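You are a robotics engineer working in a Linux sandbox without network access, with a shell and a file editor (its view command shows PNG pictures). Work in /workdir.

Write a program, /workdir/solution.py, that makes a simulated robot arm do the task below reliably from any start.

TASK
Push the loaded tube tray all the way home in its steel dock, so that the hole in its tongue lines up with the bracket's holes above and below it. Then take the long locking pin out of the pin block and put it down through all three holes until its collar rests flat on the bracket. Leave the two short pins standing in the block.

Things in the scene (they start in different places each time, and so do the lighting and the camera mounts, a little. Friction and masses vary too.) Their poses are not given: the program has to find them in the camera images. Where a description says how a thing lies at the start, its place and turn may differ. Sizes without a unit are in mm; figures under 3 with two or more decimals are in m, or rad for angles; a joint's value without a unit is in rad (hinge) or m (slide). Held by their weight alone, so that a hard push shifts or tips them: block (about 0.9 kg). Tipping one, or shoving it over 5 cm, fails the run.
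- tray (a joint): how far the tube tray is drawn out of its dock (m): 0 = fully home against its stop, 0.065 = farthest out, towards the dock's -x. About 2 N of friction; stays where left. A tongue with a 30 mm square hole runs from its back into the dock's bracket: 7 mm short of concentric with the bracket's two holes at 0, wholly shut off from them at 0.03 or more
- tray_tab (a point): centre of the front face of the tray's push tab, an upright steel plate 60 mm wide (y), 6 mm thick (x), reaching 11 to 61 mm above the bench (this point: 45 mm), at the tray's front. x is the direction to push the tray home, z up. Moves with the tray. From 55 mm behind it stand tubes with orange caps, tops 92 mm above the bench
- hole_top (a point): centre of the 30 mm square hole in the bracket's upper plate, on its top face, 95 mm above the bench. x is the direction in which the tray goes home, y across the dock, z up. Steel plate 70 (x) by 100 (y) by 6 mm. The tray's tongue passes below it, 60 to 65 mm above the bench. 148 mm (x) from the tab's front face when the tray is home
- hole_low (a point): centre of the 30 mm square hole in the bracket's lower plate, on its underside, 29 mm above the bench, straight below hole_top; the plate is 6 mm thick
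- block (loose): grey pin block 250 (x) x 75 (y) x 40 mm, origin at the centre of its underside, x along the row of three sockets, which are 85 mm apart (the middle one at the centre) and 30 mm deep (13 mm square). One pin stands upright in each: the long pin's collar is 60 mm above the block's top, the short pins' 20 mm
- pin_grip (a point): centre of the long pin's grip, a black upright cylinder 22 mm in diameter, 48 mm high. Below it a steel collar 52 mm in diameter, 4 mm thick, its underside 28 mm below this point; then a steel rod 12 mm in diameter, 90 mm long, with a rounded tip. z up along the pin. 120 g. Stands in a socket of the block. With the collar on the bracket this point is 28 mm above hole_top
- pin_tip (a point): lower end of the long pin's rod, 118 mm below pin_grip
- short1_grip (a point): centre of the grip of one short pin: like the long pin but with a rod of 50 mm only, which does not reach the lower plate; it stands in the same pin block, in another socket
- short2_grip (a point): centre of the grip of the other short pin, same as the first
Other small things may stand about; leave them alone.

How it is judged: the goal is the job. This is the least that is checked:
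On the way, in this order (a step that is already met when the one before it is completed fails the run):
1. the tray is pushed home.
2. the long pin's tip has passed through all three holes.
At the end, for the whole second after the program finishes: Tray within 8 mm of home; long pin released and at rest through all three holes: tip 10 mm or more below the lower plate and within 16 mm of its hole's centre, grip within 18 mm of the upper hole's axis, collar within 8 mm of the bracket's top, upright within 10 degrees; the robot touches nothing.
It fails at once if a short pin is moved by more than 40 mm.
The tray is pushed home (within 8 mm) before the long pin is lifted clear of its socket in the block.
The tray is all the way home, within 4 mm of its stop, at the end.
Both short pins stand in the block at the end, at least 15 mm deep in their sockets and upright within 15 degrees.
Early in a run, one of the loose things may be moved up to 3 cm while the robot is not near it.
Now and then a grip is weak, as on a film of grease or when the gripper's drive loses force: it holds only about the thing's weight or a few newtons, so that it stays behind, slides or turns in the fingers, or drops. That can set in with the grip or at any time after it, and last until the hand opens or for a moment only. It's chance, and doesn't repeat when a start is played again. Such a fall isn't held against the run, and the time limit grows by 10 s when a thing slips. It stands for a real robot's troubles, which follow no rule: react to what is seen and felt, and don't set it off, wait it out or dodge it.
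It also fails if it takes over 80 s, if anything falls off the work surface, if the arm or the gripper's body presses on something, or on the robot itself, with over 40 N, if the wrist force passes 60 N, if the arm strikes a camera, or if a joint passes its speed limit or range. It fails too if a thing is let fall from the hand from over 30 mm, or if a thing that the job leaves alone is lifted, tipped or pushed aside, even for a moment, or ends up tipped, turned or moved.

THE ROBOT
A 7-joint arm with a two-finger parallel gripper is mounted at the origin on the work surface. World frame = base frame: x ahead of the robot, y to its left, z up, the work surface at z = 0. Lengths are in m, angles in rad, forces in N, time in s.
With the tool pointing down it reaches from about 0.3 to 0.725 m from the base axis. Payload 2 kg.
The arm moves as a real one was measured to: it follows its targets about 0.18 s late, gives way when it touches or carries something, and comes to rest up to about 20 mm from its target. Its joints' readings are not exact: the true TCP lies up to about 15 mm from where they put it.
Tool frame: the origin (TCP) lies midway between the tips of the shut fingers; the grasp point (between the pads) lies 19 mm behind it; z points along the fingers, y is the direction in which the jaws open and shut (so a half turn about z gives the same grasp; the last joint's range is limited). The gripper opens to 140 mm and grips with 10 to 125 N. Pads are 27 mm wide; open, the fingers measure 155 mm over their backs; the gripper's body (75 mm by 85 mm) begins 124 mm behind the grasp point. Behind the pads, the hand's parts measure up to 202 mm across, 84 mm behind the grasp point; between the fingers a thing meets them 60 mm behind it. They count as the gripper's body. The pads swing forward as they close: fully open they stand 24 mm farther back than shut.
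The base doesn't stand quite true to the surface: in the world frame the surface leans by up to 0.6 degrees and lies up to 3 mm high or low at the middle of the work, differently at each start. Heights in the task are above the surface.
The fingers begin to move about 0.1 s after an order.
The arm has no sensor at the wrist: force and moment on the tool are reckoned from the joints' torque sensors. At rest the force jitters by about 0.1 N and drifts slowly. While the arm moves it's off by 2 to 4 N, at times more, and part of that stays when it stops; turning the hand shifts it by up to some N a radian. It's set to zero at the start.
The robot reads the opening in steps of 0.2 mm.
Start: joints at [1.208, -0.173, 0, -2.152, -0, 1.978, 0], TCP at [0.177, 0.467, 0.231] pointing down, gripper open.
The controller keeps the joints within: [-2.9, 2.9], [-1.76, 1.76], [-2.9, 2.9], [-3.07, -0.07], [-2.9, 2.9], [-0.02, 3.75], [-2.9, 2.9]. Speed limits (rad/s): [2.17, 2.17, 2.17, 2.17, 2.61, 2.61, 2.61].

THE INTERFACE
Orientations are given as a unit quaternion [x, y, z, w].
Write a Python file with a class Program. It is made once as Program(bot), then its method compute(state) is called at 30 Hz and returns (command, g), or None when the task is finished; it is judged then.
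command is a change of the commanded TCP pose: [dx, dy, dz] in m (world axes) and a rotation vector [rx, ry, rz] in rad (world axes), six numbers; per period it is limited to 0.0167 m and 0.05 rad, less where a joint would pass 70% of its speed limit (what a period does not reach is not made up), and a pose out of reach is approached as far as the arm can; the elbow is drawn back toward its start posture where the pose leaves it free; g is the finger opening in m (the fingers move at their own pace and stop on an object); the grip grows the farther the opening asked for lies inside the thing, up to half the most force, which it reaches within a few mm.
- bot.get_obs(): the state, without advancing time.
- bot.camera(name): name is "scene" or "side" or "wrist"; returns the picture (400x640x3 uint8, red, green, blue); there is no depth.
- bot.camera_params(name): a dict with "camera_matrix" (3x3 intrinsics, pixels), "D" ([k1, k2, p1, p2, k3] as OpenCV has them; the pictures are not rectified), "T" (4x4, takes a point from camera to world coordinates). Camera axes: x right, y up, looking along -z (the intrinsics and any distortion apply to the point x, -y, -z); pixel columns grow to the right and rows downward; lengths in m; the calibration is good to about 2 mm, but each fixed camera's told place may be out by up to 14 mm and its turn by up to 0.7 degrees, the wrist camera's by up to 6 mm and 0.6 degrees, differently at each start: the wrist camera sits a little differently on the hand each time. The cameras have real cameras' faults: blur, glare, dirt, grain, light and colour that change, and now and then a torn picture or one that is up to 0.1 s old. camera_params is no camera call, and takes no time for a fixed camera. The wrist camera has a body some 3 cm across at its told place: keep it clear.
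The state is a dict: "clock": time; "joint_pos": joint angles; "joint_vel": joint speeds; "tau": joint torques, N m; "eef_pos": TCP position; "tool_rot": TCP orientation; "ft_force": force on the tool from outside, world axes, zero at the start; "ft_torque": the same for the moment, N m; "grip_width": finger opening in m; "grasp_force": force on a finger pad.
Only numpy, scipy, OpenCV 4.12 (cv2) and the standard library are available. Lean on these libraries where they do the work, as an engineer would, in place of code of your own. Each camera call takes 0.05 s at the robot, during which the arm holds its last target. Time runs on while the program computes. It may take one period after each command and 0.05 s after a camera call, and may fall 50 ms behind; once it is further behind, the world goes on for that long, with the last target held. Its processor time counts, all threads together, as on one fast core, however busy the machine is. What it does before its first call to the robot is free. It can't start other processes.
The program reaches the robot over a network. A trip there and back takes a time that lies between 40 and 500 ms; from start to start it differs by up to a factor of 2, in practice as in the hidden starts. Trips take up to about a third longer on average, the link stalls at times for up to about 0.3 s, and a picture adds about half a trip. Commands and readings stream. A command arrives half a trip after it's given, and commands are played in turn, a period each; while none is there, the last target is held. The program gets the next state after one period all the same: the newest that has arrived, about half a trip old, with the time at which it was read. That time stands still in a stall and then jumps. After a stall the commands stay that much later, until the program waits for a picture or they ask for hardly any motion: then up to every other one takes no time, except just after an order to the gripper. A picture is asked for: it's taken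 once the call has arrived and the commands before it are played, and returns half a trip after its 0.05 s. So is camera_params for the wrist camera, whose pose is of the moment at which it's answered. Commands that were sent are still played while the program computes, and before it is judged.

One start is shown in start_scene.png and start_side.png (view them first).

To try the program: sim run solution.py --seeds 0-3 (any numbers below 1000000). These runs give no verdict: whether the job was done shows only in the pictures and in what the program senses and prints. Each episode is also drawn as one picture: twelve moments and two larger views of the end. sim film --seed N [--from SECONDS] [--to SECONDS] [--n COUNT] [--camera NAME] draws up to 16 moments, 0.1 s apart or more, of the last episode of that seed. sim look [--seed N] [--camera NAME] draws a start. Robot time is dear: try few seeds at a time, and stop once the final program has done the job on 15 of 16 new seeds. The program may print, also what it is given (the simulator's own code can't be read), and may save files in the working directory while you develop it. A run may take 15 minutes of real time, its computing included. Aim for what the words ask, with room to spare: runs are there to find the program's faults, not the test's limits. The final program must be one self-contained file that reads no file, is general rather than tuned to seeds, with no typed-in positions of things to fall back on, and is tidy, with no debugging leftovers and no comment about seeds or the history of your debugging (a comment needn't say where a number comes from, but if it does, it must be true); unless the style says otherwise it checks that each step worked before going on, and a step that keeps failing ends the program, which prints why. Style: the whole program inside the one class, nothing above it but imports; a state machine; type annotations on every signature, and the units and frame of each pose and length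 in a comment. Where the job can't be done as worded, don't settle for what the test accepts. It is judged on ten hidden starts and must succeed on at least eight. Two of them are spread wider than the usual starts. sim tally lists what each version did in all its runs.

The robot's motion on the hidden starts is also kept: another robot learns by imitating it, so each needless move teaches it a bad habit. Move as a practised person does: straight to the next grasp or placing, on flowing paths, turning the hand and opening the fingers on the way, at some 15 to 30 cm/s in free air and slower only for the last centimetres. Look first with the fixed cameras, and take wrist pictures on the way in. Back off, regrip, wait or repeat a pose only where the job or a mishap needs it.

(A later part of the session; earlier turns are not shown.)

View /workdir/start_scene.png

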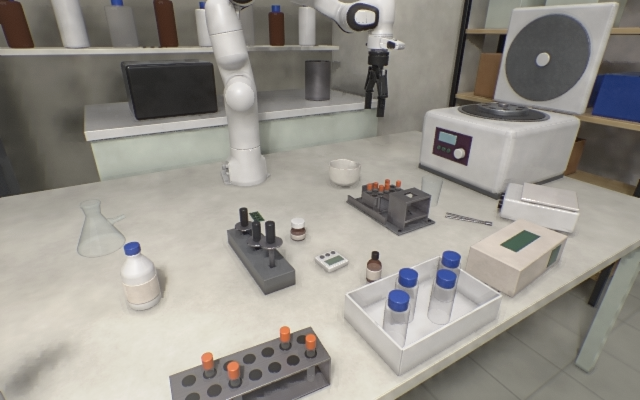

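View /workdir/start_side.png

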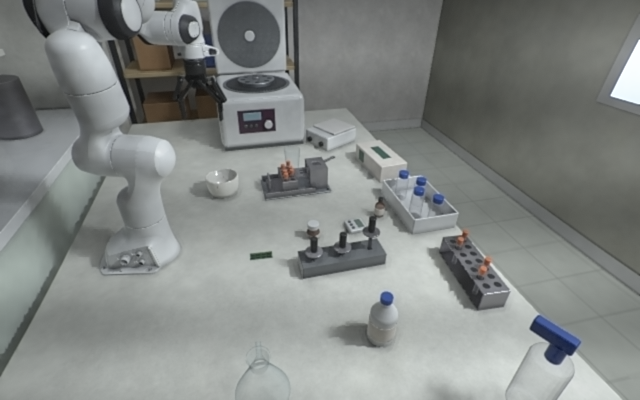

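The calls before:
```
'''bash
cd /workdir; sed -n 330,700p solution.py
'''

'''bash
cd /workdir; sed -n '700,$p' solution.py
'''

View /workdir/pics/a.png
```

```text
            drift = np.linalg.lstsq(edges.normal, rows, rcond=.05)[0]  # px per unit of state
            doubt = drift @ spread @ drift.T + np.eye(2)
            radius = int(min(np.abs(drift @ change).max() + 3 * np.sqrt(doubt.max()), 45))
            miss = np.dstack(np.meshgrid(*[np.arange(-radius, radius + 1)] * 2)).reshape(-1, 2) - drift @ change
            surprise = (miss @ np.linalg.inv(doubt) * miss).sum(1)
            score = self.match(view, [edges], radius, .7).ravel() - .008 * surprise
            if score.max() > .12:
                gain = spread @ drift.T @ np.linalg.inv(doubt + np.eye(2) * (.3 / score.max()) ** 4)
                change, spread = change + gain @ miss[np.argmax(score)], spread - gain @ drift @ spread
        return self.error + change

    @staticmethod
    def candidates(view: View, edges: Edges) -> tuple[np.ndarray, np.ndarray]:
        """Brightness steps near each edge sample: their offsets along its normal (px) and clarity."""
        steps = np.arange(-5., 6)
        where = edges.pixel[:, None] + steps[:, None] * edges.normal[:, None]
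        slope = cv2.remap(view.slope, where.astype(np.float32), None, cv2.INTER_CUBIC)
        rise = np.einsum("nkj,nj->nk", slope, edges.normal)
        rise = np.where(edges.black[:, None], np.maximum(rise, 0), np.abs(rise))
        before, peak, after = rise[:, :-2], rise[:, 1:-1], rise[:, 2:]
        is_peak = (peak > before) & (peak >= after)
        offset = steps[1:-1] + is_peak * .5 * (after - before) / np.maximum(2 * peak - before - after, 1e-6)
        return offset, is_peak * (peak ** 2 / ((slope[:, 1:-1] ** 2).sum(2) + 1)) ** 2

    def fit(self, views: Sequence[View], names: Sequence[str]) -> dict[tuple[str, str], float]:
        """Updates the filter with the named bodies' edges in the views.

        Returns, per camera and body, the share of the expected edges that the picture shows.
        """
        prior, support = self.error.copy(), {}
        shapes = {**self.shapes, "hand": self.hand_shape(views[-1].opening)}
        self.error = self.capture(views, names, shapes)
        for widths in ((2, 2, 1.5, 1.2), (1.2, 1, .8, .7, .7)):  # px within which a step counts as the edge
            groups, start = {}, self.error.copy()
            for view in views:
                world = self.frames(view.joints)
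                for name in names:
                    edges = self.edges(view, world, name, shapes)
                    if edges:
                        rows = edges.wrench @ (self.twists(world, name) - self.twists(world, view.camera))
                        groups[view.camera, name] = (edges, rows, *self.candidates(view, edges))
            for width in widths:
                information, pull = np.zeros_like(self.spread), np.zeros_like(prior)
                for key, (edges, rows, offset, clarity) in groups.items():
                    expected = rows @ (self.error - start)
                    vote = clarity * np.exp(-.5 * ((offset - expected[:, None]) / width) ** 2)
                    total = vote.sum(1) + 1e-9
                    weight = edges.weight * total / (total + .3)
                    support[key] = float(np.minimum(total, 1) @ edges.weight / edges.weight.sum())
                    # Neighbouring samples share their errors, so a body's total weight levels off.
                    weight *= min(1, 2 * support[key]) ** 2 / (4 + weight.sum() / 60)
                    information += (rows.T * weight) @ rows
                    pull += (rows.T * weight) @ ((vote * offset).sum(1) / total + rows @ (start - prior))
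                spread = np.linalg.solve(np.eye(len(prior)) + self.spread @ information, self.spread)
                self.error = prior + spread @ pull
        self.spread = (spread + spread.T) / 2
        return support

    # ------------------------------------------------------------------ finding the things

    def hotspots(self, views: Sequence[View], cues: Sequence[np.ndarray], heights: Sequence[float],
                 size: float) -> Iterable[np.ndarray]:
        """Up to four points within reach where the views' cues agree, best first (m, bench frame).

        The cues are pooled over about size (m) at each of the heights (m above the bench).
        """
        world = self.frames(views[0].joints)
        x, y = np.meshgrid(np.arange(.1, .8, .0125), np.arange(-.65, .65, .0125))
        grid = np.stack([np.dstack([x, y, np.full_like(x, height)]) for height in heights])
        score = (np.abs(np.hypot(grid[..., 0], grid[..., 1]) - .52) < .26).astype(np.float32)
        grid -= self.anchor["bench"][:3, 3]
        for view, cue in zip(views, cues):
            pixels = self.project(view.camera, world, self.carry(world["bench"], grid))[0].astype(np.float32)
            for layer, pixel in zip(score, pixels.reshape(*score.shape, 2)):
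                seen = cv2.remap(cv2.blur(cue, (3, 3)), pixel, None, cv2.INTER_LINEAR)
                layer *= cv2.GaussianBlur(seen, (0, 0), size / .0125)
        for _ in range(4):
            spot = grid.reshape(-1, 3)[np.argmax(score)]
            score[np.linalg.norm(grid - spot, axis=-1) < .03 + 2 * size] = 0
            yield spot

    def slide(self, views: Sequence[View], names: Sequence[str], span: Sequence[float], slack: int,
              screens: Optional[dict[str, Shape]] = None) -> tuple[float, np.ndarray]:
        """The best fit of the named bodies when slid by up to span (m, world axes), and that slide.

        Each view may disagree by slack px. The screens are other bodies that may hide them.
        """
        world = self.frames(views[0].joints)
        shapes = {**(screens or {}), **{name: self.shapes[name] for name in names}}
        steps = [np.linspace(-reach, reach, 1 + 2 * round(reach / .003)) for reach in span]
        slides = np.stack(np.meshgrid(*steps), -1).reshape(-1, 3)
        total = np.zeros(len(slides))
        for view in views:
            rate = self.project(view.camera, world, world[names[0]][:3, 3])[1][0]
            shift = np.rint(slides @ rate.T).astype(int)
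            radius = int(np.abs(shift).max()) + slack
            score = self.match(view, [self.edges(view, world, name, shapes) for name in names], radius, 1)
            score = .9 * cv2.dilate(score, np.ones((2 * slack + 1,) * 2)) + .1 * score
            total += score[shift[:, 1] + radius, shift[:, 0] + radius] / len(views)
        return float(total.max()), slides[np.argmax(total)]

    def search(self, views: Sequence[View], names: Sequence[str], put: Callable[[np.ndarray, float, float], None],
               spots: Iterable[np.ndarray], yaws: np.ndarray, options: Sequence[float], span: Sequence[float],
               sure: float) -> float:
        """Places bodies where they fit best, and returns how well they fit.

        put(spot, yaw, option) places them at a spot (m, bench frame). Within span (m) of each spot
        every yaw is tried, then the best one's neighbours with every option, until a fit is sure.
        """
        def attempt(spot: np.ndarray, yaw: float, option: float) -> tuple:
            put(spot, yaw, option)
            score, slide = self.slide(views, names, span, 4)
            return score, spot + slide, yaw, option

        found, near = [], (yaws[1] - yaws[0]) * np.array([-.5, 0, .5])
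        for spot in spots:
            _, spot, yaw, _ = max((attempt(spot, yaw, options[0]) for yaw in yaws), key=lambda fit: fit[0])
            found += [attempt(spot, yaw + turn, option) for turn in near for option in options]
            best = max(found, key=lambda fit: fit[0])
            if best[0] > sure:
                break
        put(*best[1:])
        return best[0]

    def outline(self, view: View, shapes: dict[str, Shape]) -> np.ndarray:
        """The convex outline (px) of some bodies in a view."""
        world = self.frames(view.joints)
        points = np.vstack([self.carry(world[name], shape.point) for name, shape in shapes.items()])
        return cv2.convexHull(self.project(view.camera, world, points)[0].astype(np.int32))

    @staticmethod
    def darkness(view: View, width: int) -> np.ndarray:
        """Per pixel, how much darker (0 to 1) than its surroundings a thing under width px across is."""
        grey = cv2.blur(view.image.astype(np.float32).mean(2), (3, 3))
        return 1 - (grey + 1) / (cv2.morphologyEx(grey, cv2.MORPH_CLOSE, np.ones((width, width))) + 1)

    def find_dock(self, views: Sequence[View]) -> bool:
        """Places dock and tray, looking near the orange caps."""
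        def put(caps: np.ndarray, yaw: float, drawn: float) -> None:
            dock = self.pose(caps, (0, 0, yaw)) @ self.pose(np.subtract((drawn, 0, 0), self.CAPS))  # bench frame
            self.place("dock", "bench", dock, (.02, .02, 0, 0, 0, .05))
            self.place("tray", "dock", self.pose((-drawn, 0, 0)), (.005, 0, 0, 0, 0, 0))

        cues = []
        for view in views:
            red, green, blue = cv2.split(view.image / view.image[::4, ::4].mean((0, 1)).astype(np.float32))
            cues.append(np.clip(np.minimum(red - green, red - blue) / (red + .2) - .1, .002, .2))
        return self.search(views, ("dock", "tray"), put, self.hotspots(views, cues, self.CAPS[2:], .03),
                           np.radians(np.arange(-96, 97, 8)), (.05, .062, .038), (.06, .06, 0), .28) > .2

    def find_block(self, views: Sequence[View], known: bool) -> bool:
        """Places block and long pin: near where they were known to be, else at dark things beside the dock."""
        def put(middle: np.ndarray, yaw: float, socket: float) -> None:
            self.shapes["block"] = self.blocks[socket]
            self.socket = self.pose((socket / 1000, 0, self.LONG_GRIP / 1000))  # long pin's pose, block frame
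            self.place("block", "bench", self.pose(middle * (1, 1, 0), (0, 0, yaw)), (.02, .02, 0, 0, 0, .05))
            self.pin_in_socket()

        names, sure = ("block", "pin"), .37
        if known:
            last = np.linalg.inv(self.now("bench")) @ self.now("block")
            yaws = np.arctan2(last[1, 0], last[0, 0]) + np.radians([-14, -7, 0, 7, 14])
            if self.search(views, names, put, [last[:3, 3]], yaws, self.SOCKETS, (.04, .04, 0), sure) > sure:
                return True
        dock = {name: self.shapes[name] for name in ("dock", "tray")}
        cues = [cv2.fillConvexPoly(np.clip(self.darkness(view, 45) - .15, 0, .3), self.outline(view, dock), 0)
                for view in views]
        return self.search(views, names, put, self.hotspots(views, cues, [.03], .03),
                           np.radians(np.arange(-90, 90, 7.5)), self.SOCKETS, (.11, .11, 0), sure) > .27

    def pin_in_socket(self) -> None:
        """Places the long pin upright in its socket."""
        self.place("pin", "block", self.socket, (.001, .001, 0, .01, .01, 0))

    def pin_in_bracket(self) -> None:
        """Places the long pin seated in the bracket."""
        self.place("pin", "dock", self.pose(self.SEAT), (.004, .004, .003, .02, .02, 0))

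    def find_pin(self, views: Sequence[View]) -> bool:
        """Places the long pin when it is not in the hand: in the bracket, in its socket, or fallen."""
        def rate(home: Callable[[], None]) -> float:
            home()
            return self.slide(views, ["pin"], (.009, .009, 0), 1, screens)[0]

        screens = {**self.shapes, "hand": self.hand_shape(views[0].opening)}
        scores = {home: rate(home) for home in (self.pin_in_bracket, self.pin_in_socket)}
        home = max(scores, key=scores.get)
        if scores[home] < .28 and self.find_fallen_pin(views) > max(.17, scores[home]):
            return True
        home()
        return scores[home] > .23

    def find_fallen_pin(self, views: Sequence[View]) -> float:
        """Places the long pin among the edges that are new since it was grasped; returns how well it fits."""
        def put(grip: np.ndarray, yaw: float, lean: float) -> None:
            self.place("pin", "bench", self.pose(grip, (0, 0, yaw)) @ self.pose(turn=(0, lean, 0)),
                       (.006, .006, .006, .1, .1, 0))

        hand, cues, news = {"hand": self.hand_shape(views[0].opening)}, [], []
        for view, before in zip(views, self.before):
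            old = cv2.dilate(np.linalg.norm(before.slope, axis=2), np.ones((2, 2)))
            change = np.clip(np.linalg.norm(view.slope - before.slope, axis=2) / (old + 1) - .5, 0, 1)
            cv2.fillConvexPoly(change, self.outline(view, hand), 0)
            news.append(replace(view, texture=view.texture * change[..., None]))
            cues.append(change * np.clip(cv2.dilate(self.darkness(view, 21), np.ones((5, 5))), 0, 1) + .01)

        def attempt(heights: Sequence[float], leans: Sequence[float], rise: float) -> tuple[float, np.ndarray]:
            """Best fit and its pose (bench frame) within rise of the heights (m), at the leans (degrees)."""
            score = self.search(news, ["pin"], put, self.hotspots(views, cues, heights, .02),
                                np.radians(np.arange(0, 360, 12)), np.radians(leans), (.06, .06, rise), .33)
            return score, self.anchor["pin"]

        found = [attempt([height], [lean], 0) for height, lean in self.RESTS]
        if max(score for score, _ in found) < .3:  # it may be leaning on something
            found.append(attempt(np.arange(.035, .2, .035), [70, 107, 90, 50, 30, 10], .024))
        score, self.anchor["pin"] = max(found, key=lambda fit: fit[0])
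        return score

    # ------------------------------------------------------------------ moving

    PERIOD = 1 / 30
    FAST, NEAR, CREEP = .27, .1, .04  # m/s in free air, close to things, and into contact
    TURN_RATE = 1.1                   # rad/s
    TRIM_RATE = 1.6                                # 1/s
    TRIM_LIMIT = np.array([.008] * 3 + [.02] * 3)  # m and rad of error that count
    JOINT_RANGE = ((-2.7, -1.6, -2.7, -2.9, -2.7, .2, -2.7), (2.7, 1.6, 2.7, -.7, 2.7, 3.55, 2.7))  # rad, with margins

    def now(self, name: str) -> np.ndarray:
        """Best estimate of a frame's pose now."""
        return self.frames(self.state["joint_pos"])[name]

    @staticmethod
    def gap(goal: np.ndarray, start: np.ndarray) -> np.ndarray:
        """Shift (m) and rotation vector (rad), world axes, that take one pose to another."""
        return np.r_[goal[:3, 3] - start[:3, 3], Rotation.from_matrix(goal[:3, :3] @ start[:3, :3].T).as_rotvec()]

    def shifted(self, pose: np.ndarray, shift: Sequence[float]) -> np.ndarray:
        """A pose moved by a shift (m, world axes)."""
        return self.pose(shift) @ pose

    def misreading(self) -> np.ndarray:
        """How far the tool's true pose lies from its reading (m and rad, world axes)."""
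        reading = self.pose(self.state["eef_pos"], Rotation.from_quat(self.state["tool_rot"]).as_rotvec())
        return self.gap(self.now("hand"), reading)

    def path(self, legs: Sequence[tuple[np.ndarray, float]]) -> list[np.ndarray]:
        """Tool poses, one per period, through (pose, speed in m/s) legs, with corners and ends rounded."""
        knots, times = [np.zeros(6)], [0.]
        for pose, speed in legs:
            knots.append(self.gap(pose, self.target))
            step = knots[-1] - knots[-2]
            travel, turn = np.linalg.norm(step[:3]) / speed, np.linalg.norm(step[3:]) / self.TURN_RATE
            times.append(times[-1] + max(travel, turn, 1e-3))
        window = np.hanning(15) / np.hanning(15).sum()
        clock = np.arange(-13, times[-1] / self.PERIOD + 14) * self.PERIOD
        track = [np.convolve(np.interp(clock, times, axis), window, "valid") for axis in np.transpose(knots)]
        turned = self.pose(-self.target[:3, 3]) @ self.target
        return [self.pose(self.target[:3, 3] + row[:3], row[3:]) @ turned for row in np.transpose(track)]

    def step(self, pose: np.ndarray, free: bool = True) -> Steps:
        """One period's command towards a tool pose.

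        In free air and at low speed it also works off the arm's error across the path: the error
        from the nearest recent target, which leaves out the arm's lag along the path.
        """
        command = self.gap(pose, self.target)
        self.target = pose
        self.recent.append(pose)
        misreading = self.misreading()
        command -= misreading - self.misread
        self.misread = misreading
        if free:
            hand, track = self.now("hand"), np.array([past[:3, 3] for past in self.recent])
            nearest = int(np.argmin(np.linalg.norm(track - hand[:3, 3], axis=1)))
            error = self.gap(self.recent[nearest], hand)
            speed = np.linalg.norm(track[-1] - track[0]) / (len(track) * self.PERIOD)
            rate = self.TRIM_RATE / (1 + (speed / .15) ** 4)
            command += np.clip(error, -self.TRIM_LIMIT, self.TRIM_LIMIT) * rate * self.PERIOD
        yield command
        self.forces.append(self.state["ft_force"])

    def move(self, legs: Sequence[tuple[np.ndarray, float]], until: Callable[[], bool] = lambda: False,
             free: Callable[[], bool] = lambda: True) -> Steps:
        """Follows the legs, in free air while free(); returns True if it stopped early because of until()."""
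        for pose in self.path(legs):
            if until():
                return True
            yield from self.step(pose, free())
        return False

    def hold(self, until: Callable[[], bool], limit: float, free: bool = False) -> Steps:
        """Holds the target until a condition is met (returns True) or for limit seconds."""
        for _ in range(round(limit / self.PERIOD)):
            if until():
                return True
            yield from self.step(self.target, free)
        return False

    def jacobian(self, world: dict[str, np.ndarray]) -> np.ndarray:
        """The tool's velocity (m/s, rad/s, world axes) per unit speed of each joint."""
        axes, places = np.array([world[name][:3, 2:].T for name in self.JOINTS]).transpose(1, 0, 2)
        return np.c_[np.cross(axes, world["hand"][:3, 3] - places), axes].T

    def is_still(self) -> bool:
        """Whether the tool has all but stopped near its target."""
        world = self.frames(self.state["joint_pos"])
        speed = np.linalg.norm(self.jacobian(world)[:3] @ self.state["joint_vel"])
        return bool(speed < .03 and np.linalg.norm(self.gap(self.target, world["hand"])[:3]) < .025)

    def follow(self, joints: np.ndarray, poses: Sequence[np.ndarray]) -> Optional[np.ndarray]:
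        """The joints (rad) after taking the tool through the poses; None if reach or range forbids it."""
        for pose in poses:
            for _ in range(40):
                world = self.frames(joints)
                error, jacobian = self.gap(pose, world["hand"]), self.jacobian(world)
                if np.abs(error).max() < .005:
                    break
                inverse = jacobian.T @ np.linalg.inv(jacobian @ jacobian.T + 1e-4 * np.eye(6))
                settle = .1 * (np.eye(7) - inverse @ jacobian) @ (self.posture - joints)
                joints = joints + inverse @ error / max(1, np.abs(error * ([20] * 3 + [5] * 3)).max()) + settle
                if (joints < self.JOINT_RANGE[0]).any() or (joints > self.JOINT_RANGE[1]).any():
                    return None
            else:
                return None
        return joints

    def rebase(self) -> None:
        """Takes the tool's resting pose as the target, so that the next path starts from where it is."""
        self.target, self.misread = self.now("hand"), self.misreading()
        self.recent = deque([self.target], 18)

    def force(self) -> np.ndarray:
        """Force on the tool (N, world axes) over the last periods; it has an offset, so use its changes."""
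        return np.mean(self.forces, 0)

    def look(self, cameras: Sequence[str]) -> Steps:
        """Lets the arm come to rest and returns the cameras' views."""
        yield from self.hold(self.is_still, 1)
        self.place("hand", self.JOINTS[-1], self.anchor["hand"], [.001] * 3 + [.002] * 3)
        return [self.snap(camera) for camera in cameras]

    # ------------------------------------------------------------------ planning the pin's way

    AIR = .19          # m, TCP height that clears the dock and the pins
    STANDOFF = .062    # m from the grasp back along the fingers, where the hand looks at the pin
    CARRY = .14        # m above its seat, where the pin clears the bracket even if it has slid in the fingers
    HOVER = .108       # m above its seat, where the pin's tip is just over the hole
    OPEN = .056        # m, opening round the pin's grip

    def swing_to(self, pose: np.ndarray) -> list[tuple[np.ndarray, float]]:
        """Legs that keep clear of the robot's base and end just short of a tool pose, ready to go down."""
        way = self.gap(pose, self.target)
        end = self.shifted(pose, way[:3] * (1, 1, 0) * -.07 / max(np.linalg.norm(way[:2]), .07))
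        legs = []
        for share in (.25, .5, .75):
            step = share * self.gap(end, self.target)
            point = self.target[:3, 3] + step[:3]
            point[:2] *= max(1, .35 / np.hypot(*point[:2]))
            legs.append((self.pose(point, step[3:]) @ self.pose(-self.target[:3, 3]) @ self.target, self.FAST))
        return [*legs, (end, self.FAST)]

    def at_height(self, pose: np.ndarray, height: float) -> np.ndarray:
        """A pose moved straight up to at least a height (m)."""
        return self.shifted(pose, (0, 0, max(0, height - pose[2, 3])))

    def grasp_pose(self, slant: float, jaws: np.ndarray) -> np.ndarray:
        """Tool pose on the pin's grip, 9 mm clear of the collar.

        The jaws close across the pin, as nearly as they can along jaws (world axes); the fingers
        point along the pin, turned downwards by slant (rad).
        """
```

```text
        """
        pin = self.now("pin")
        axis = pin[:3, 2]
        y = jaws - axis * (jaws @ axis)
        y /= np.linalg.norm(y)
        below = np.cross(y, axis)
        z = -np.cos(slant) * axis - np.sin(slant) * np.sign(below[2]) * below
        room = (np.linalg.inv(self.now("bench")) @ pin)[2, 3] - .005 - .0135 * np.hypot(z[0], z[1])
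        depth = np.clip(room / -z[2], .004, .019)  # m that the tips reach past the pin's axis, clear of the bench
        grasp = self.pose(pin[:3, 3] + (depth * np.cos(slant) + .0135 * np.sin(slant) - .015) * axis + depth * z)
        grasp[:3, :3] = np.c_[np.cross(y, z), y, z]
        return grasp

    def seat_pose(self, hand: np.ndarray, spin: float = 0) -> np.ndarray:
        """Tool pose that seats the pin if held as from the tool pose hand, spun about the hole (rad)."""
        dock, pin = self.now("dock"), self.now("pin")
        upright = self.pose(turn=Rotation.align_vectors([dock[:3, 2]], [pin[:3, 2]])[0].as_rotvec())
        return self.pose(self.carry(dock, self.SEAT), spin * dock[:3, 2]) @ upright @ self.pose(-pin[:3, 3]) @ hand

    def is_roomy(self, tool: np.ndarray) -> bool:
        """Whether the open hand at a tool pose stays out of dock, tray and block, with its camera above them."""
        world = self.frames(self.state["joint_pos"])
        points = self.carry(tool, self.hand_shape(self.OPEN).point)
        obstacles = [(name, self.shapes[name]) for name in ("dock", "tray", "block")] + [("tray", self.tubes)]
        for name, shape in obstacles:
            to_solid = shape.to_solid @ np.linalg.inv(world[name])
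            local = to_solid[:, :3, :3] @ points.T + to_solid[:, :3, 3:]
            if (np.abs(local) < shape.half[..., None] + .004).all(1).any():
                return False
        return bool((tool @ self.anchor["wrist"])[2, 3] > .105)

    def plan_grasp(self) -> bool:
        """Chooses slant, jaws and spin. A lying pin is taken at a slant and seated at the same slant."""
        axis = self.now("pin")[:3, 2]
        lean = np.arccos(axis[2])
        self.slant, self.jaws, self.spin = 0., self.target[:3, 1], 0.  # rad, world axes, rad
        if lean < .25 and self.target[2, 2] < -.95:
            return True
        level = np.cross(axis, (0, 0, 1)) if lean >= .25 else self.jaws
        slants = [np.clip(lean - tilt, 0, 1.55) for tilt in np.radians([32, 42, 20, 52, 5])]
        for self.slant, self.jaws in itertools.product(slants, sorted((level, -level), key=lambda y: -y @ self.jaws)):
            grasp = self.grasp_pose(self.slant, self.jaws)
            hover = grasp @ self.pose((0, 0, -self.STANDOFF))
            joints = self.follow(self.state["joint_pos"], [self.at_height(hover, self.AIR), hover, grasp,
                                                           self.at_height(grasp, self.AIR)])
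            if joints is None or not (self.is_roomy(hover) and self.is_roomy(grasp)):
                continue
            # Seating is tried first with the fingers pointing away from the robot's base.
            fingers, hole = self.seat_pose(grasp)[:3, 2], self.now("dock")[:3, 3]
            outward = (np.arctan2(hole[1], hole[0]) - np.arctan2(fingers[1], fingers[0])) * (self.slant > .3)
            for self.spin in outward + np.radians([0, 30, -30, 60, -60, 90, -90]):
                seat = self.seat_pose(grasp, self.spin)
                over = self.shifted(seat, (0, 0, self.CARRY))
                if self.follow(joints, [over, seat]) is not None and self.is_roomy(seat):
                    return True
        return False

    # ------------------------------------------------------------------ state machine

    FIXED = ("side", "scene")
    ALL = (*FIXED, "wrist")
    TRIES = 6  # how often a state may be entered

    def __init__(self, bot: Any) -> None:
        cv2.setNumThreads(1)
        self.bot = bot
        self.shapes = {"dock": self.shape(self.boxes(self.DOCK)), "tray": self.shape(self.boxes(self.TRAY)),
                       "pin": self.shape(self.pin_solids(0, 0, 88))}
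        self.tubes = self.shape(self.boxes([self.TUBES]))
        self.blocks = {socket: self.block_shape(socket) for socket in self.SOCKETS}
        self.state = bot.get_obs()
        self.posture = self.state["joint_pos"]   # rad, towards which the controller draws the elbow
        self.opening = self.state["grip_width"]  # m, asked of the fingers
        self.forces = deque([self.state["ft_force"]], 3)
        self.way_out = []    # legs that the next move starts with
        self.before = None   # fixed cameras' views from before the first grasp
        self.trouble = ""
        self.build_frames()
        self.rebase()
        self.machine = self.run()

    def compute(self, state: dict[str, Any]) -> Optional[tuple[np.ndarray, float]]:
        """The next change of the TCP's pose (m, rad, world axes) and the opening (m); None when finished."""
        self.state = state
        command = next(self.machine, None)
        return None if command is None else (command, self.opening)

    def run(self) -> Steps:
        """Runs the states in turn, until one returns None or has been entered too often."""
        state, visits = self.survey, Counter()
        while state:
            visits[state] += 1
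            if visits[state] > self.TRIES:
                print(f"Giving up: step '{state.__name__}' keeps failing. Last trouble: {self.trouble}.")
                return
            state = yield from state()

    def mishap(self, trouble: str, remedy: State) -> State:
        """Reports what went wrong and passes on the state that deals with it."""
        self.trouble = trouble
        print(f"{self.state['clock']:.1f} s: {trouble}")
        return remedy

    def drawn(self) -> float:
        """How far the tray is drawn out (m)."""
        return float(-(np.linalg.inv(self.now("dock")) @ self.now("tray"))[0, 3])

    def has_lost_pin(self) -> bool:
        """Whether the fingers have closed well past the pin's grip."""
        return self.state["grip_width"] < .014

    def survey(self) -> Steps:
        """Finds dock and block with the fixed cameras."""
        views = yield from self.look(self.FIXED)
        if not (self.find_dock(views) and self.find_block(views, known=False)):
            return self.mishap("dock or block not found", self.survey)
        self.fit(views, ("dock", "block", "tray", "pin", "hand"))
        self.rebase()
        return self.push

    def push(self) -> Steps:
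        """Comes down in front of the tab with shut fingers and pushes until the stop is felt."""
        dock, idle = self.now("dock"), self.force()
        start = -self.drawn() - .03  # m from the homed tab's face along the dock's x

        def at(x: float, z: float) -> np.ndarray:
            """Tool pose with the fingers x (m) beyond the homed tab's face and z (m) above the bench."""
            return dock @ self.pose((self.TAB_X - .0135 + x, 0, z), (np.pi, 0, 0))

        def short() -> float:
            """How far the fingers are from the homed tab's face (m)."""
            return float(self.gap(at(0, 0), self.now("hand"))[:3] @ dock[:3, 0])

        def on_the_way() -> bool:
            return short() > .018 or self.now("hand")[2, 3] > .07

        def is_resisted() -> bool:
            nonlocal idle
            load = self.force() - idle
            if not on_the_way():
                return -load @ dock[:3, 0] > 7
            idle = idle + .1 * load
            return np.linalg.norm(load) > 13

        self.opening = 0.
        felt = yield from self.move([*self.swing_to(at(start, self.AIR)), (at(start, .11), self.FAST),
                                     (at(start, .036), .18), (at(-.004, .036), self.NEAR),
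                                     (at(.05, .036), self.CREEP)], is_resisted, on_the_way)
        clear = min(-short(), 0) - .02
        self.way_out = [(at(clear + .012, max(.04, self.now("hand")[2, 3])), .15), (at(clear, .12), self.FAST)]
        if not felt or on_the_way():
            yield from self.move([*self.way_out, (at(clear, self.AIR), self.FAST)], free=lambda: False)
            self.way_out = []
            return self.mishap("the tray's stop was not felt where it should be", self.recheck_tray)
        self.place("tray", "dock", np.eye(4), (.004, 0, 0, 0, 0, 0))
        return self.reach

    def recheck_tray(self) -> Steps:
        """Looks again after a push that went wrong."""
        views = yield from self.look(self.ALL)
        self.loosen("tray", (.03, 0, 0, 0, 0, 0))
        self.fit(views, ("dock", "hand", "tray"))
        self.rebase()
        return self.push if self.drawn() > .003 else self.reach

    def reach(self) -> Steps:
        """Goes to just short of the pin, opening the fingers on the way, and looks closely."""
        if not self.plan_grasp():
            print("Giving up: the pin lies where the arm cannot grasp it.")
            return None
        hover = self.grasp_pose(self.slant, self.jaws) @ self.pose((0, 0, -self.STANDOFF))
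        legs, self.way_out = self.way_out, []
        start = legs[-1][0] if legs else self.target
        if np.linalg.norm(self.gap(hover, start)[:2]) > .05:
            ahead = self.gap(hover, start)[:3] * (.25, .25, 0) * bool(legs)
            legs.append((self.at_height(self.shifted(start, ahead), self.AIR), self.FAST))
            if hover[2, 3] < self.AIR - .03:
                legs.append((self.at_height(hover, self.AIR), self.FAST))

        def is_clear() -> bool:
            """Whether the hand has risen clear of the tray; opens the fingers once it has."""
            if self.now("hand")[2, 3] > .11:
                self.opening = self.OPEN
            return self.opening > 0

        yield from self.move([*legs, (hover, self.FAST)], free=is_clear)
        views = yield from self.look(self.ALL)
        self.rebase()
        if self.before is None and not self.find_block(views[:2], known=True):
            return self.mishap("the block is not to be seen", self.survey)
        if self.parent["pin"] == "bench":
            self.loosen("pin", (.006, .006, .006, .1, .1, 0))
        support = self.fit(views, ("dock", "hand", "block", "tray", "pin"))
        self.rebase()
        if self.drawn() > .004:
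            return self.mishap("the tray is not home", self.push)
        self.before = self.before or views[:2]
        if max(support.get((camera, "pin"), 0) for camera in self.ALL) < .28:
            return self.mishap("the pin is not where it was", self.recover)
        return self.grasp if self.is_lined_up() else self.reach

    def is_lined_up(self) -> bool:
        """Whether the hand can go straight on to the planned grasp."""
        miss = self.gap(self.grasp_pose(self.slant, self.jaws), self.target)
        off_axis = np.linalg.norm(np.cross(miss[:3], self.target[:3, 2]))
        return bool(off_axis < .05 and np.linalg.norm(miss[:3]) < .16 and np.linalg.norm(miss[3:]) < .3)

    def grasp(self) -> Steps:
        """Comes down round the grip and closes on it."""
        grasp, idle = self.grasp_pose(self.slant, self.jaws), self.force()
        above = grasp @ self.pose((0, 0, -.045))
        blocked = yield from self.move([(above, self.NEAR), (grasp, self.NEAR)],
                                       lambda: (idle - self.force()) @ grasp[:3, 2] > 8)
        if blocked:
            return self.mishap("the fingers met something on the way to the grip", self.back_off)
        yield from self.hold(lambda: np.linalg.norm(self.gap(grasp, self.now("hand"))[:3]) < .006, .6, free=True)
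        if not (yield from self.close()):
            return self.mishap("the fingers missed the pin's grip", self.back_off)
        return self.transfer

    def close(self) -> Steps:
        """Closes the fingers; returns whether they have stopped on something as thick as the grip."""
        self.opening = 0.
        yield from self.hold(lambda: self.state["grasp_force"] > 40 or self.has_lost_pin(), 1.1)
        return not self.has_lost_pin() and self.state["grip_width"] < .026

    def let_go(self) -> Steps:
        """Opens the fingers; returns whether they have left the grip."""
        self.opening = self.OPEN
        return (yield from self.hold(lambda: self.state["grip_width"] > .028, 1))

    def transfer(self) -> Steps:
        """Draws the pin up and carries it over the bracket's hole."""
        def is_weak() -> bool:
            """Whether the grip has lost its force while the pin can still be left where it was."""
            return self.state["grasp_force"] < 25 and self.target[2, 3] < start[2, 3] + .025

        self.rebase()
        start, pin, standing = self.target, self.now("pin"), self.parent["pin"] == "block"
        # Closing has centred the pin between the pads and laid it flat against them.
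        x, _, z = self.carry(np.linalg.inv(start), pin[:3, 3])  # m, tool frame
        axis = start[:3, :3].T @ pin[:3, 2]
        self.place("pin", "hand", self.pose((x, 0, z), (0, np.arctan2(axis[0], axis[2]), 0)), [0] * 6)
        seat = self.seat_pose(start, self.spin)
        over, hover = (self.shifted(seat, (0, 0, height)) for height in (self.CARRY, self.HOVER))
        top = self.at_height(start, over[2, 3] if self.slant < .3 else self.AIR)
        lift = self.shifted(start, .03 * (pin[:3, 2] if standing else np.array([0, 0, 1])))
        # Arriving from above takes up the joints' friction in the direction in which the pin goes in.
        legs = [(lift, .08), (top, self.FAST), (over, self.FAST), (hover, .08)]
        if not (yield from self.move(legs, lambda: self.has_lost_pin() or is_weak())):
            return self.aim
        if self.has_lost_pin():
            return self.mishap("the pin slipped out of the fingers", self.recover)
        yield from self.move([(start, self.NEAR)], free=lambda: False)
        yield from self.let_go()
        if standing:
            self.pin_in_socket()
            if (yield from self.close()):
                return self.mishap("the grip was weak and has been taken anew", self.transfer)
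        return self.mishap("the grip was weak", self.back_off)

    def back_off(self) -> Steps:
        """Withdraws the open fingers from a failed grasp."""
        yield from self.let_go()
        yield from self.move([(self.target @ self.pose((0, 0, -self.STANDOFF)), .15)], free=lambda: False)
        return self.recover

    def aim(self) -> Steps:
        """Sees how the pin hangs in the fingers and where it is over the hole."""
        views = yield from self.look(self.ALL)
        if self.has_lost_pin():
            return self.mishap("the pin slipped out of the fingers", self.recover)
        self.loosen("pin", (.004, .0005, .012, .005, .07, 0))
        self.fit(views, ("dock", "hand", "pin", "tray"))
        self.rebase()
        return self.insert

    def insert(self) -> Steps:
        """Lowers the pin through the holes until its collar is felt on the bracket."""
        seat, idle = self.seat_pose(self.target), self.force()

        def above() -> float:
            """How far the pin is above its seat (m)."""
            return float(self.now("hand")[2, 3] - seat[2, 3])

        def has_stopped() -> bool:
            nonlocal idle
            load = self.force() - idle
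            if above() > .012 and load[2] < 2.5:
                idle = idle + .1 * load
            return load[2] > (7 if above() > .005 else 5) or self.has_lost_pin()

        legs = [(self.HOVER - .005, .035), (.075, .06), (.005, self.NEAR), (-.035, self.CREEP)]  # m above seat, m/s
        felt = yield from self.move([(self.shifted(seat, (0, 0, z)), speed) for z, speed in legs],
                                    has_stopped, lambda: above() > .012)
        if self.has_lost_pin():
            return self.mishap("the pin slipped out of the fingers", self.recover)
        if felt and above() < .022:
            return self.release
        yield from self.move([(self.shifted(seat, (0, 0, self.HOVER)), .15)], self.has_lost_pin, lambda: False)
        return self.mishap("the collar was not felt on the bracket", self.aim)

    def release(self) -> Steps:
        """Takes the load off the pin, lets go, and draws the hand back."""
        yield from self.move([(self.now("hand"), self.NEAR)], free=lambda: False)
        if not (yield from self.let_go()):
            return self.mishap("the fingers did not open", self.release)
        yield from self.move([(self.target @ self.pose((0, 0, -.075)), .2)])
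        return self.inspect

    def recover(self) -> Steps:
        """Clears the view after the pin has been lost."""
        self.opening = self.OPEN
        if self.target[2, 3] < self.AIR:
            yield from self.move([(self.at_height(self.target, self.AIR + .04), self.FAST)])
        return self.inspect

    def inspect(self) -> Steps:
        """Finds the pin: the job is done if it sits in the bracket, else it is fetched again."""
        views = yield from self.look(self.FIXED)
        self.rebase()
        last = self.now("pin")
        if not self.find_pin(views):
            return self.mishap("the long pin is not to be seen", self.inspect)
        self.fit(views, ("dock", "hand", "block", "tray", "pin"))
        self.rebase()
        moved = np.linalg.norm(self.carry(last - self.now("pin"), (0, 0, -.06)))  # m, at the rod's middle
        if self.parent["pin"] == "bench" and moved > .012:
            return self.mishap("the pin has fallen and may still be rolling", self.inspect)
        pin = np.linalg.inv(self.now("dock")) @ self.now("pin")  # dock frame
        if np.abs(pin[:2, 3]).max() < .014 and abs(pin[2, 3] - self.SEAT[2]) < .005 and pin[2, 2] > .99:
            print(f"Done: the pin is seated, and the tray is seen {1000 * abs(self.drawn()):.1f} mm from its stop.")
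            return None
        return self.grasp if self.parent["pin"] == "block" and self.is_lined_up() else self.reach
```

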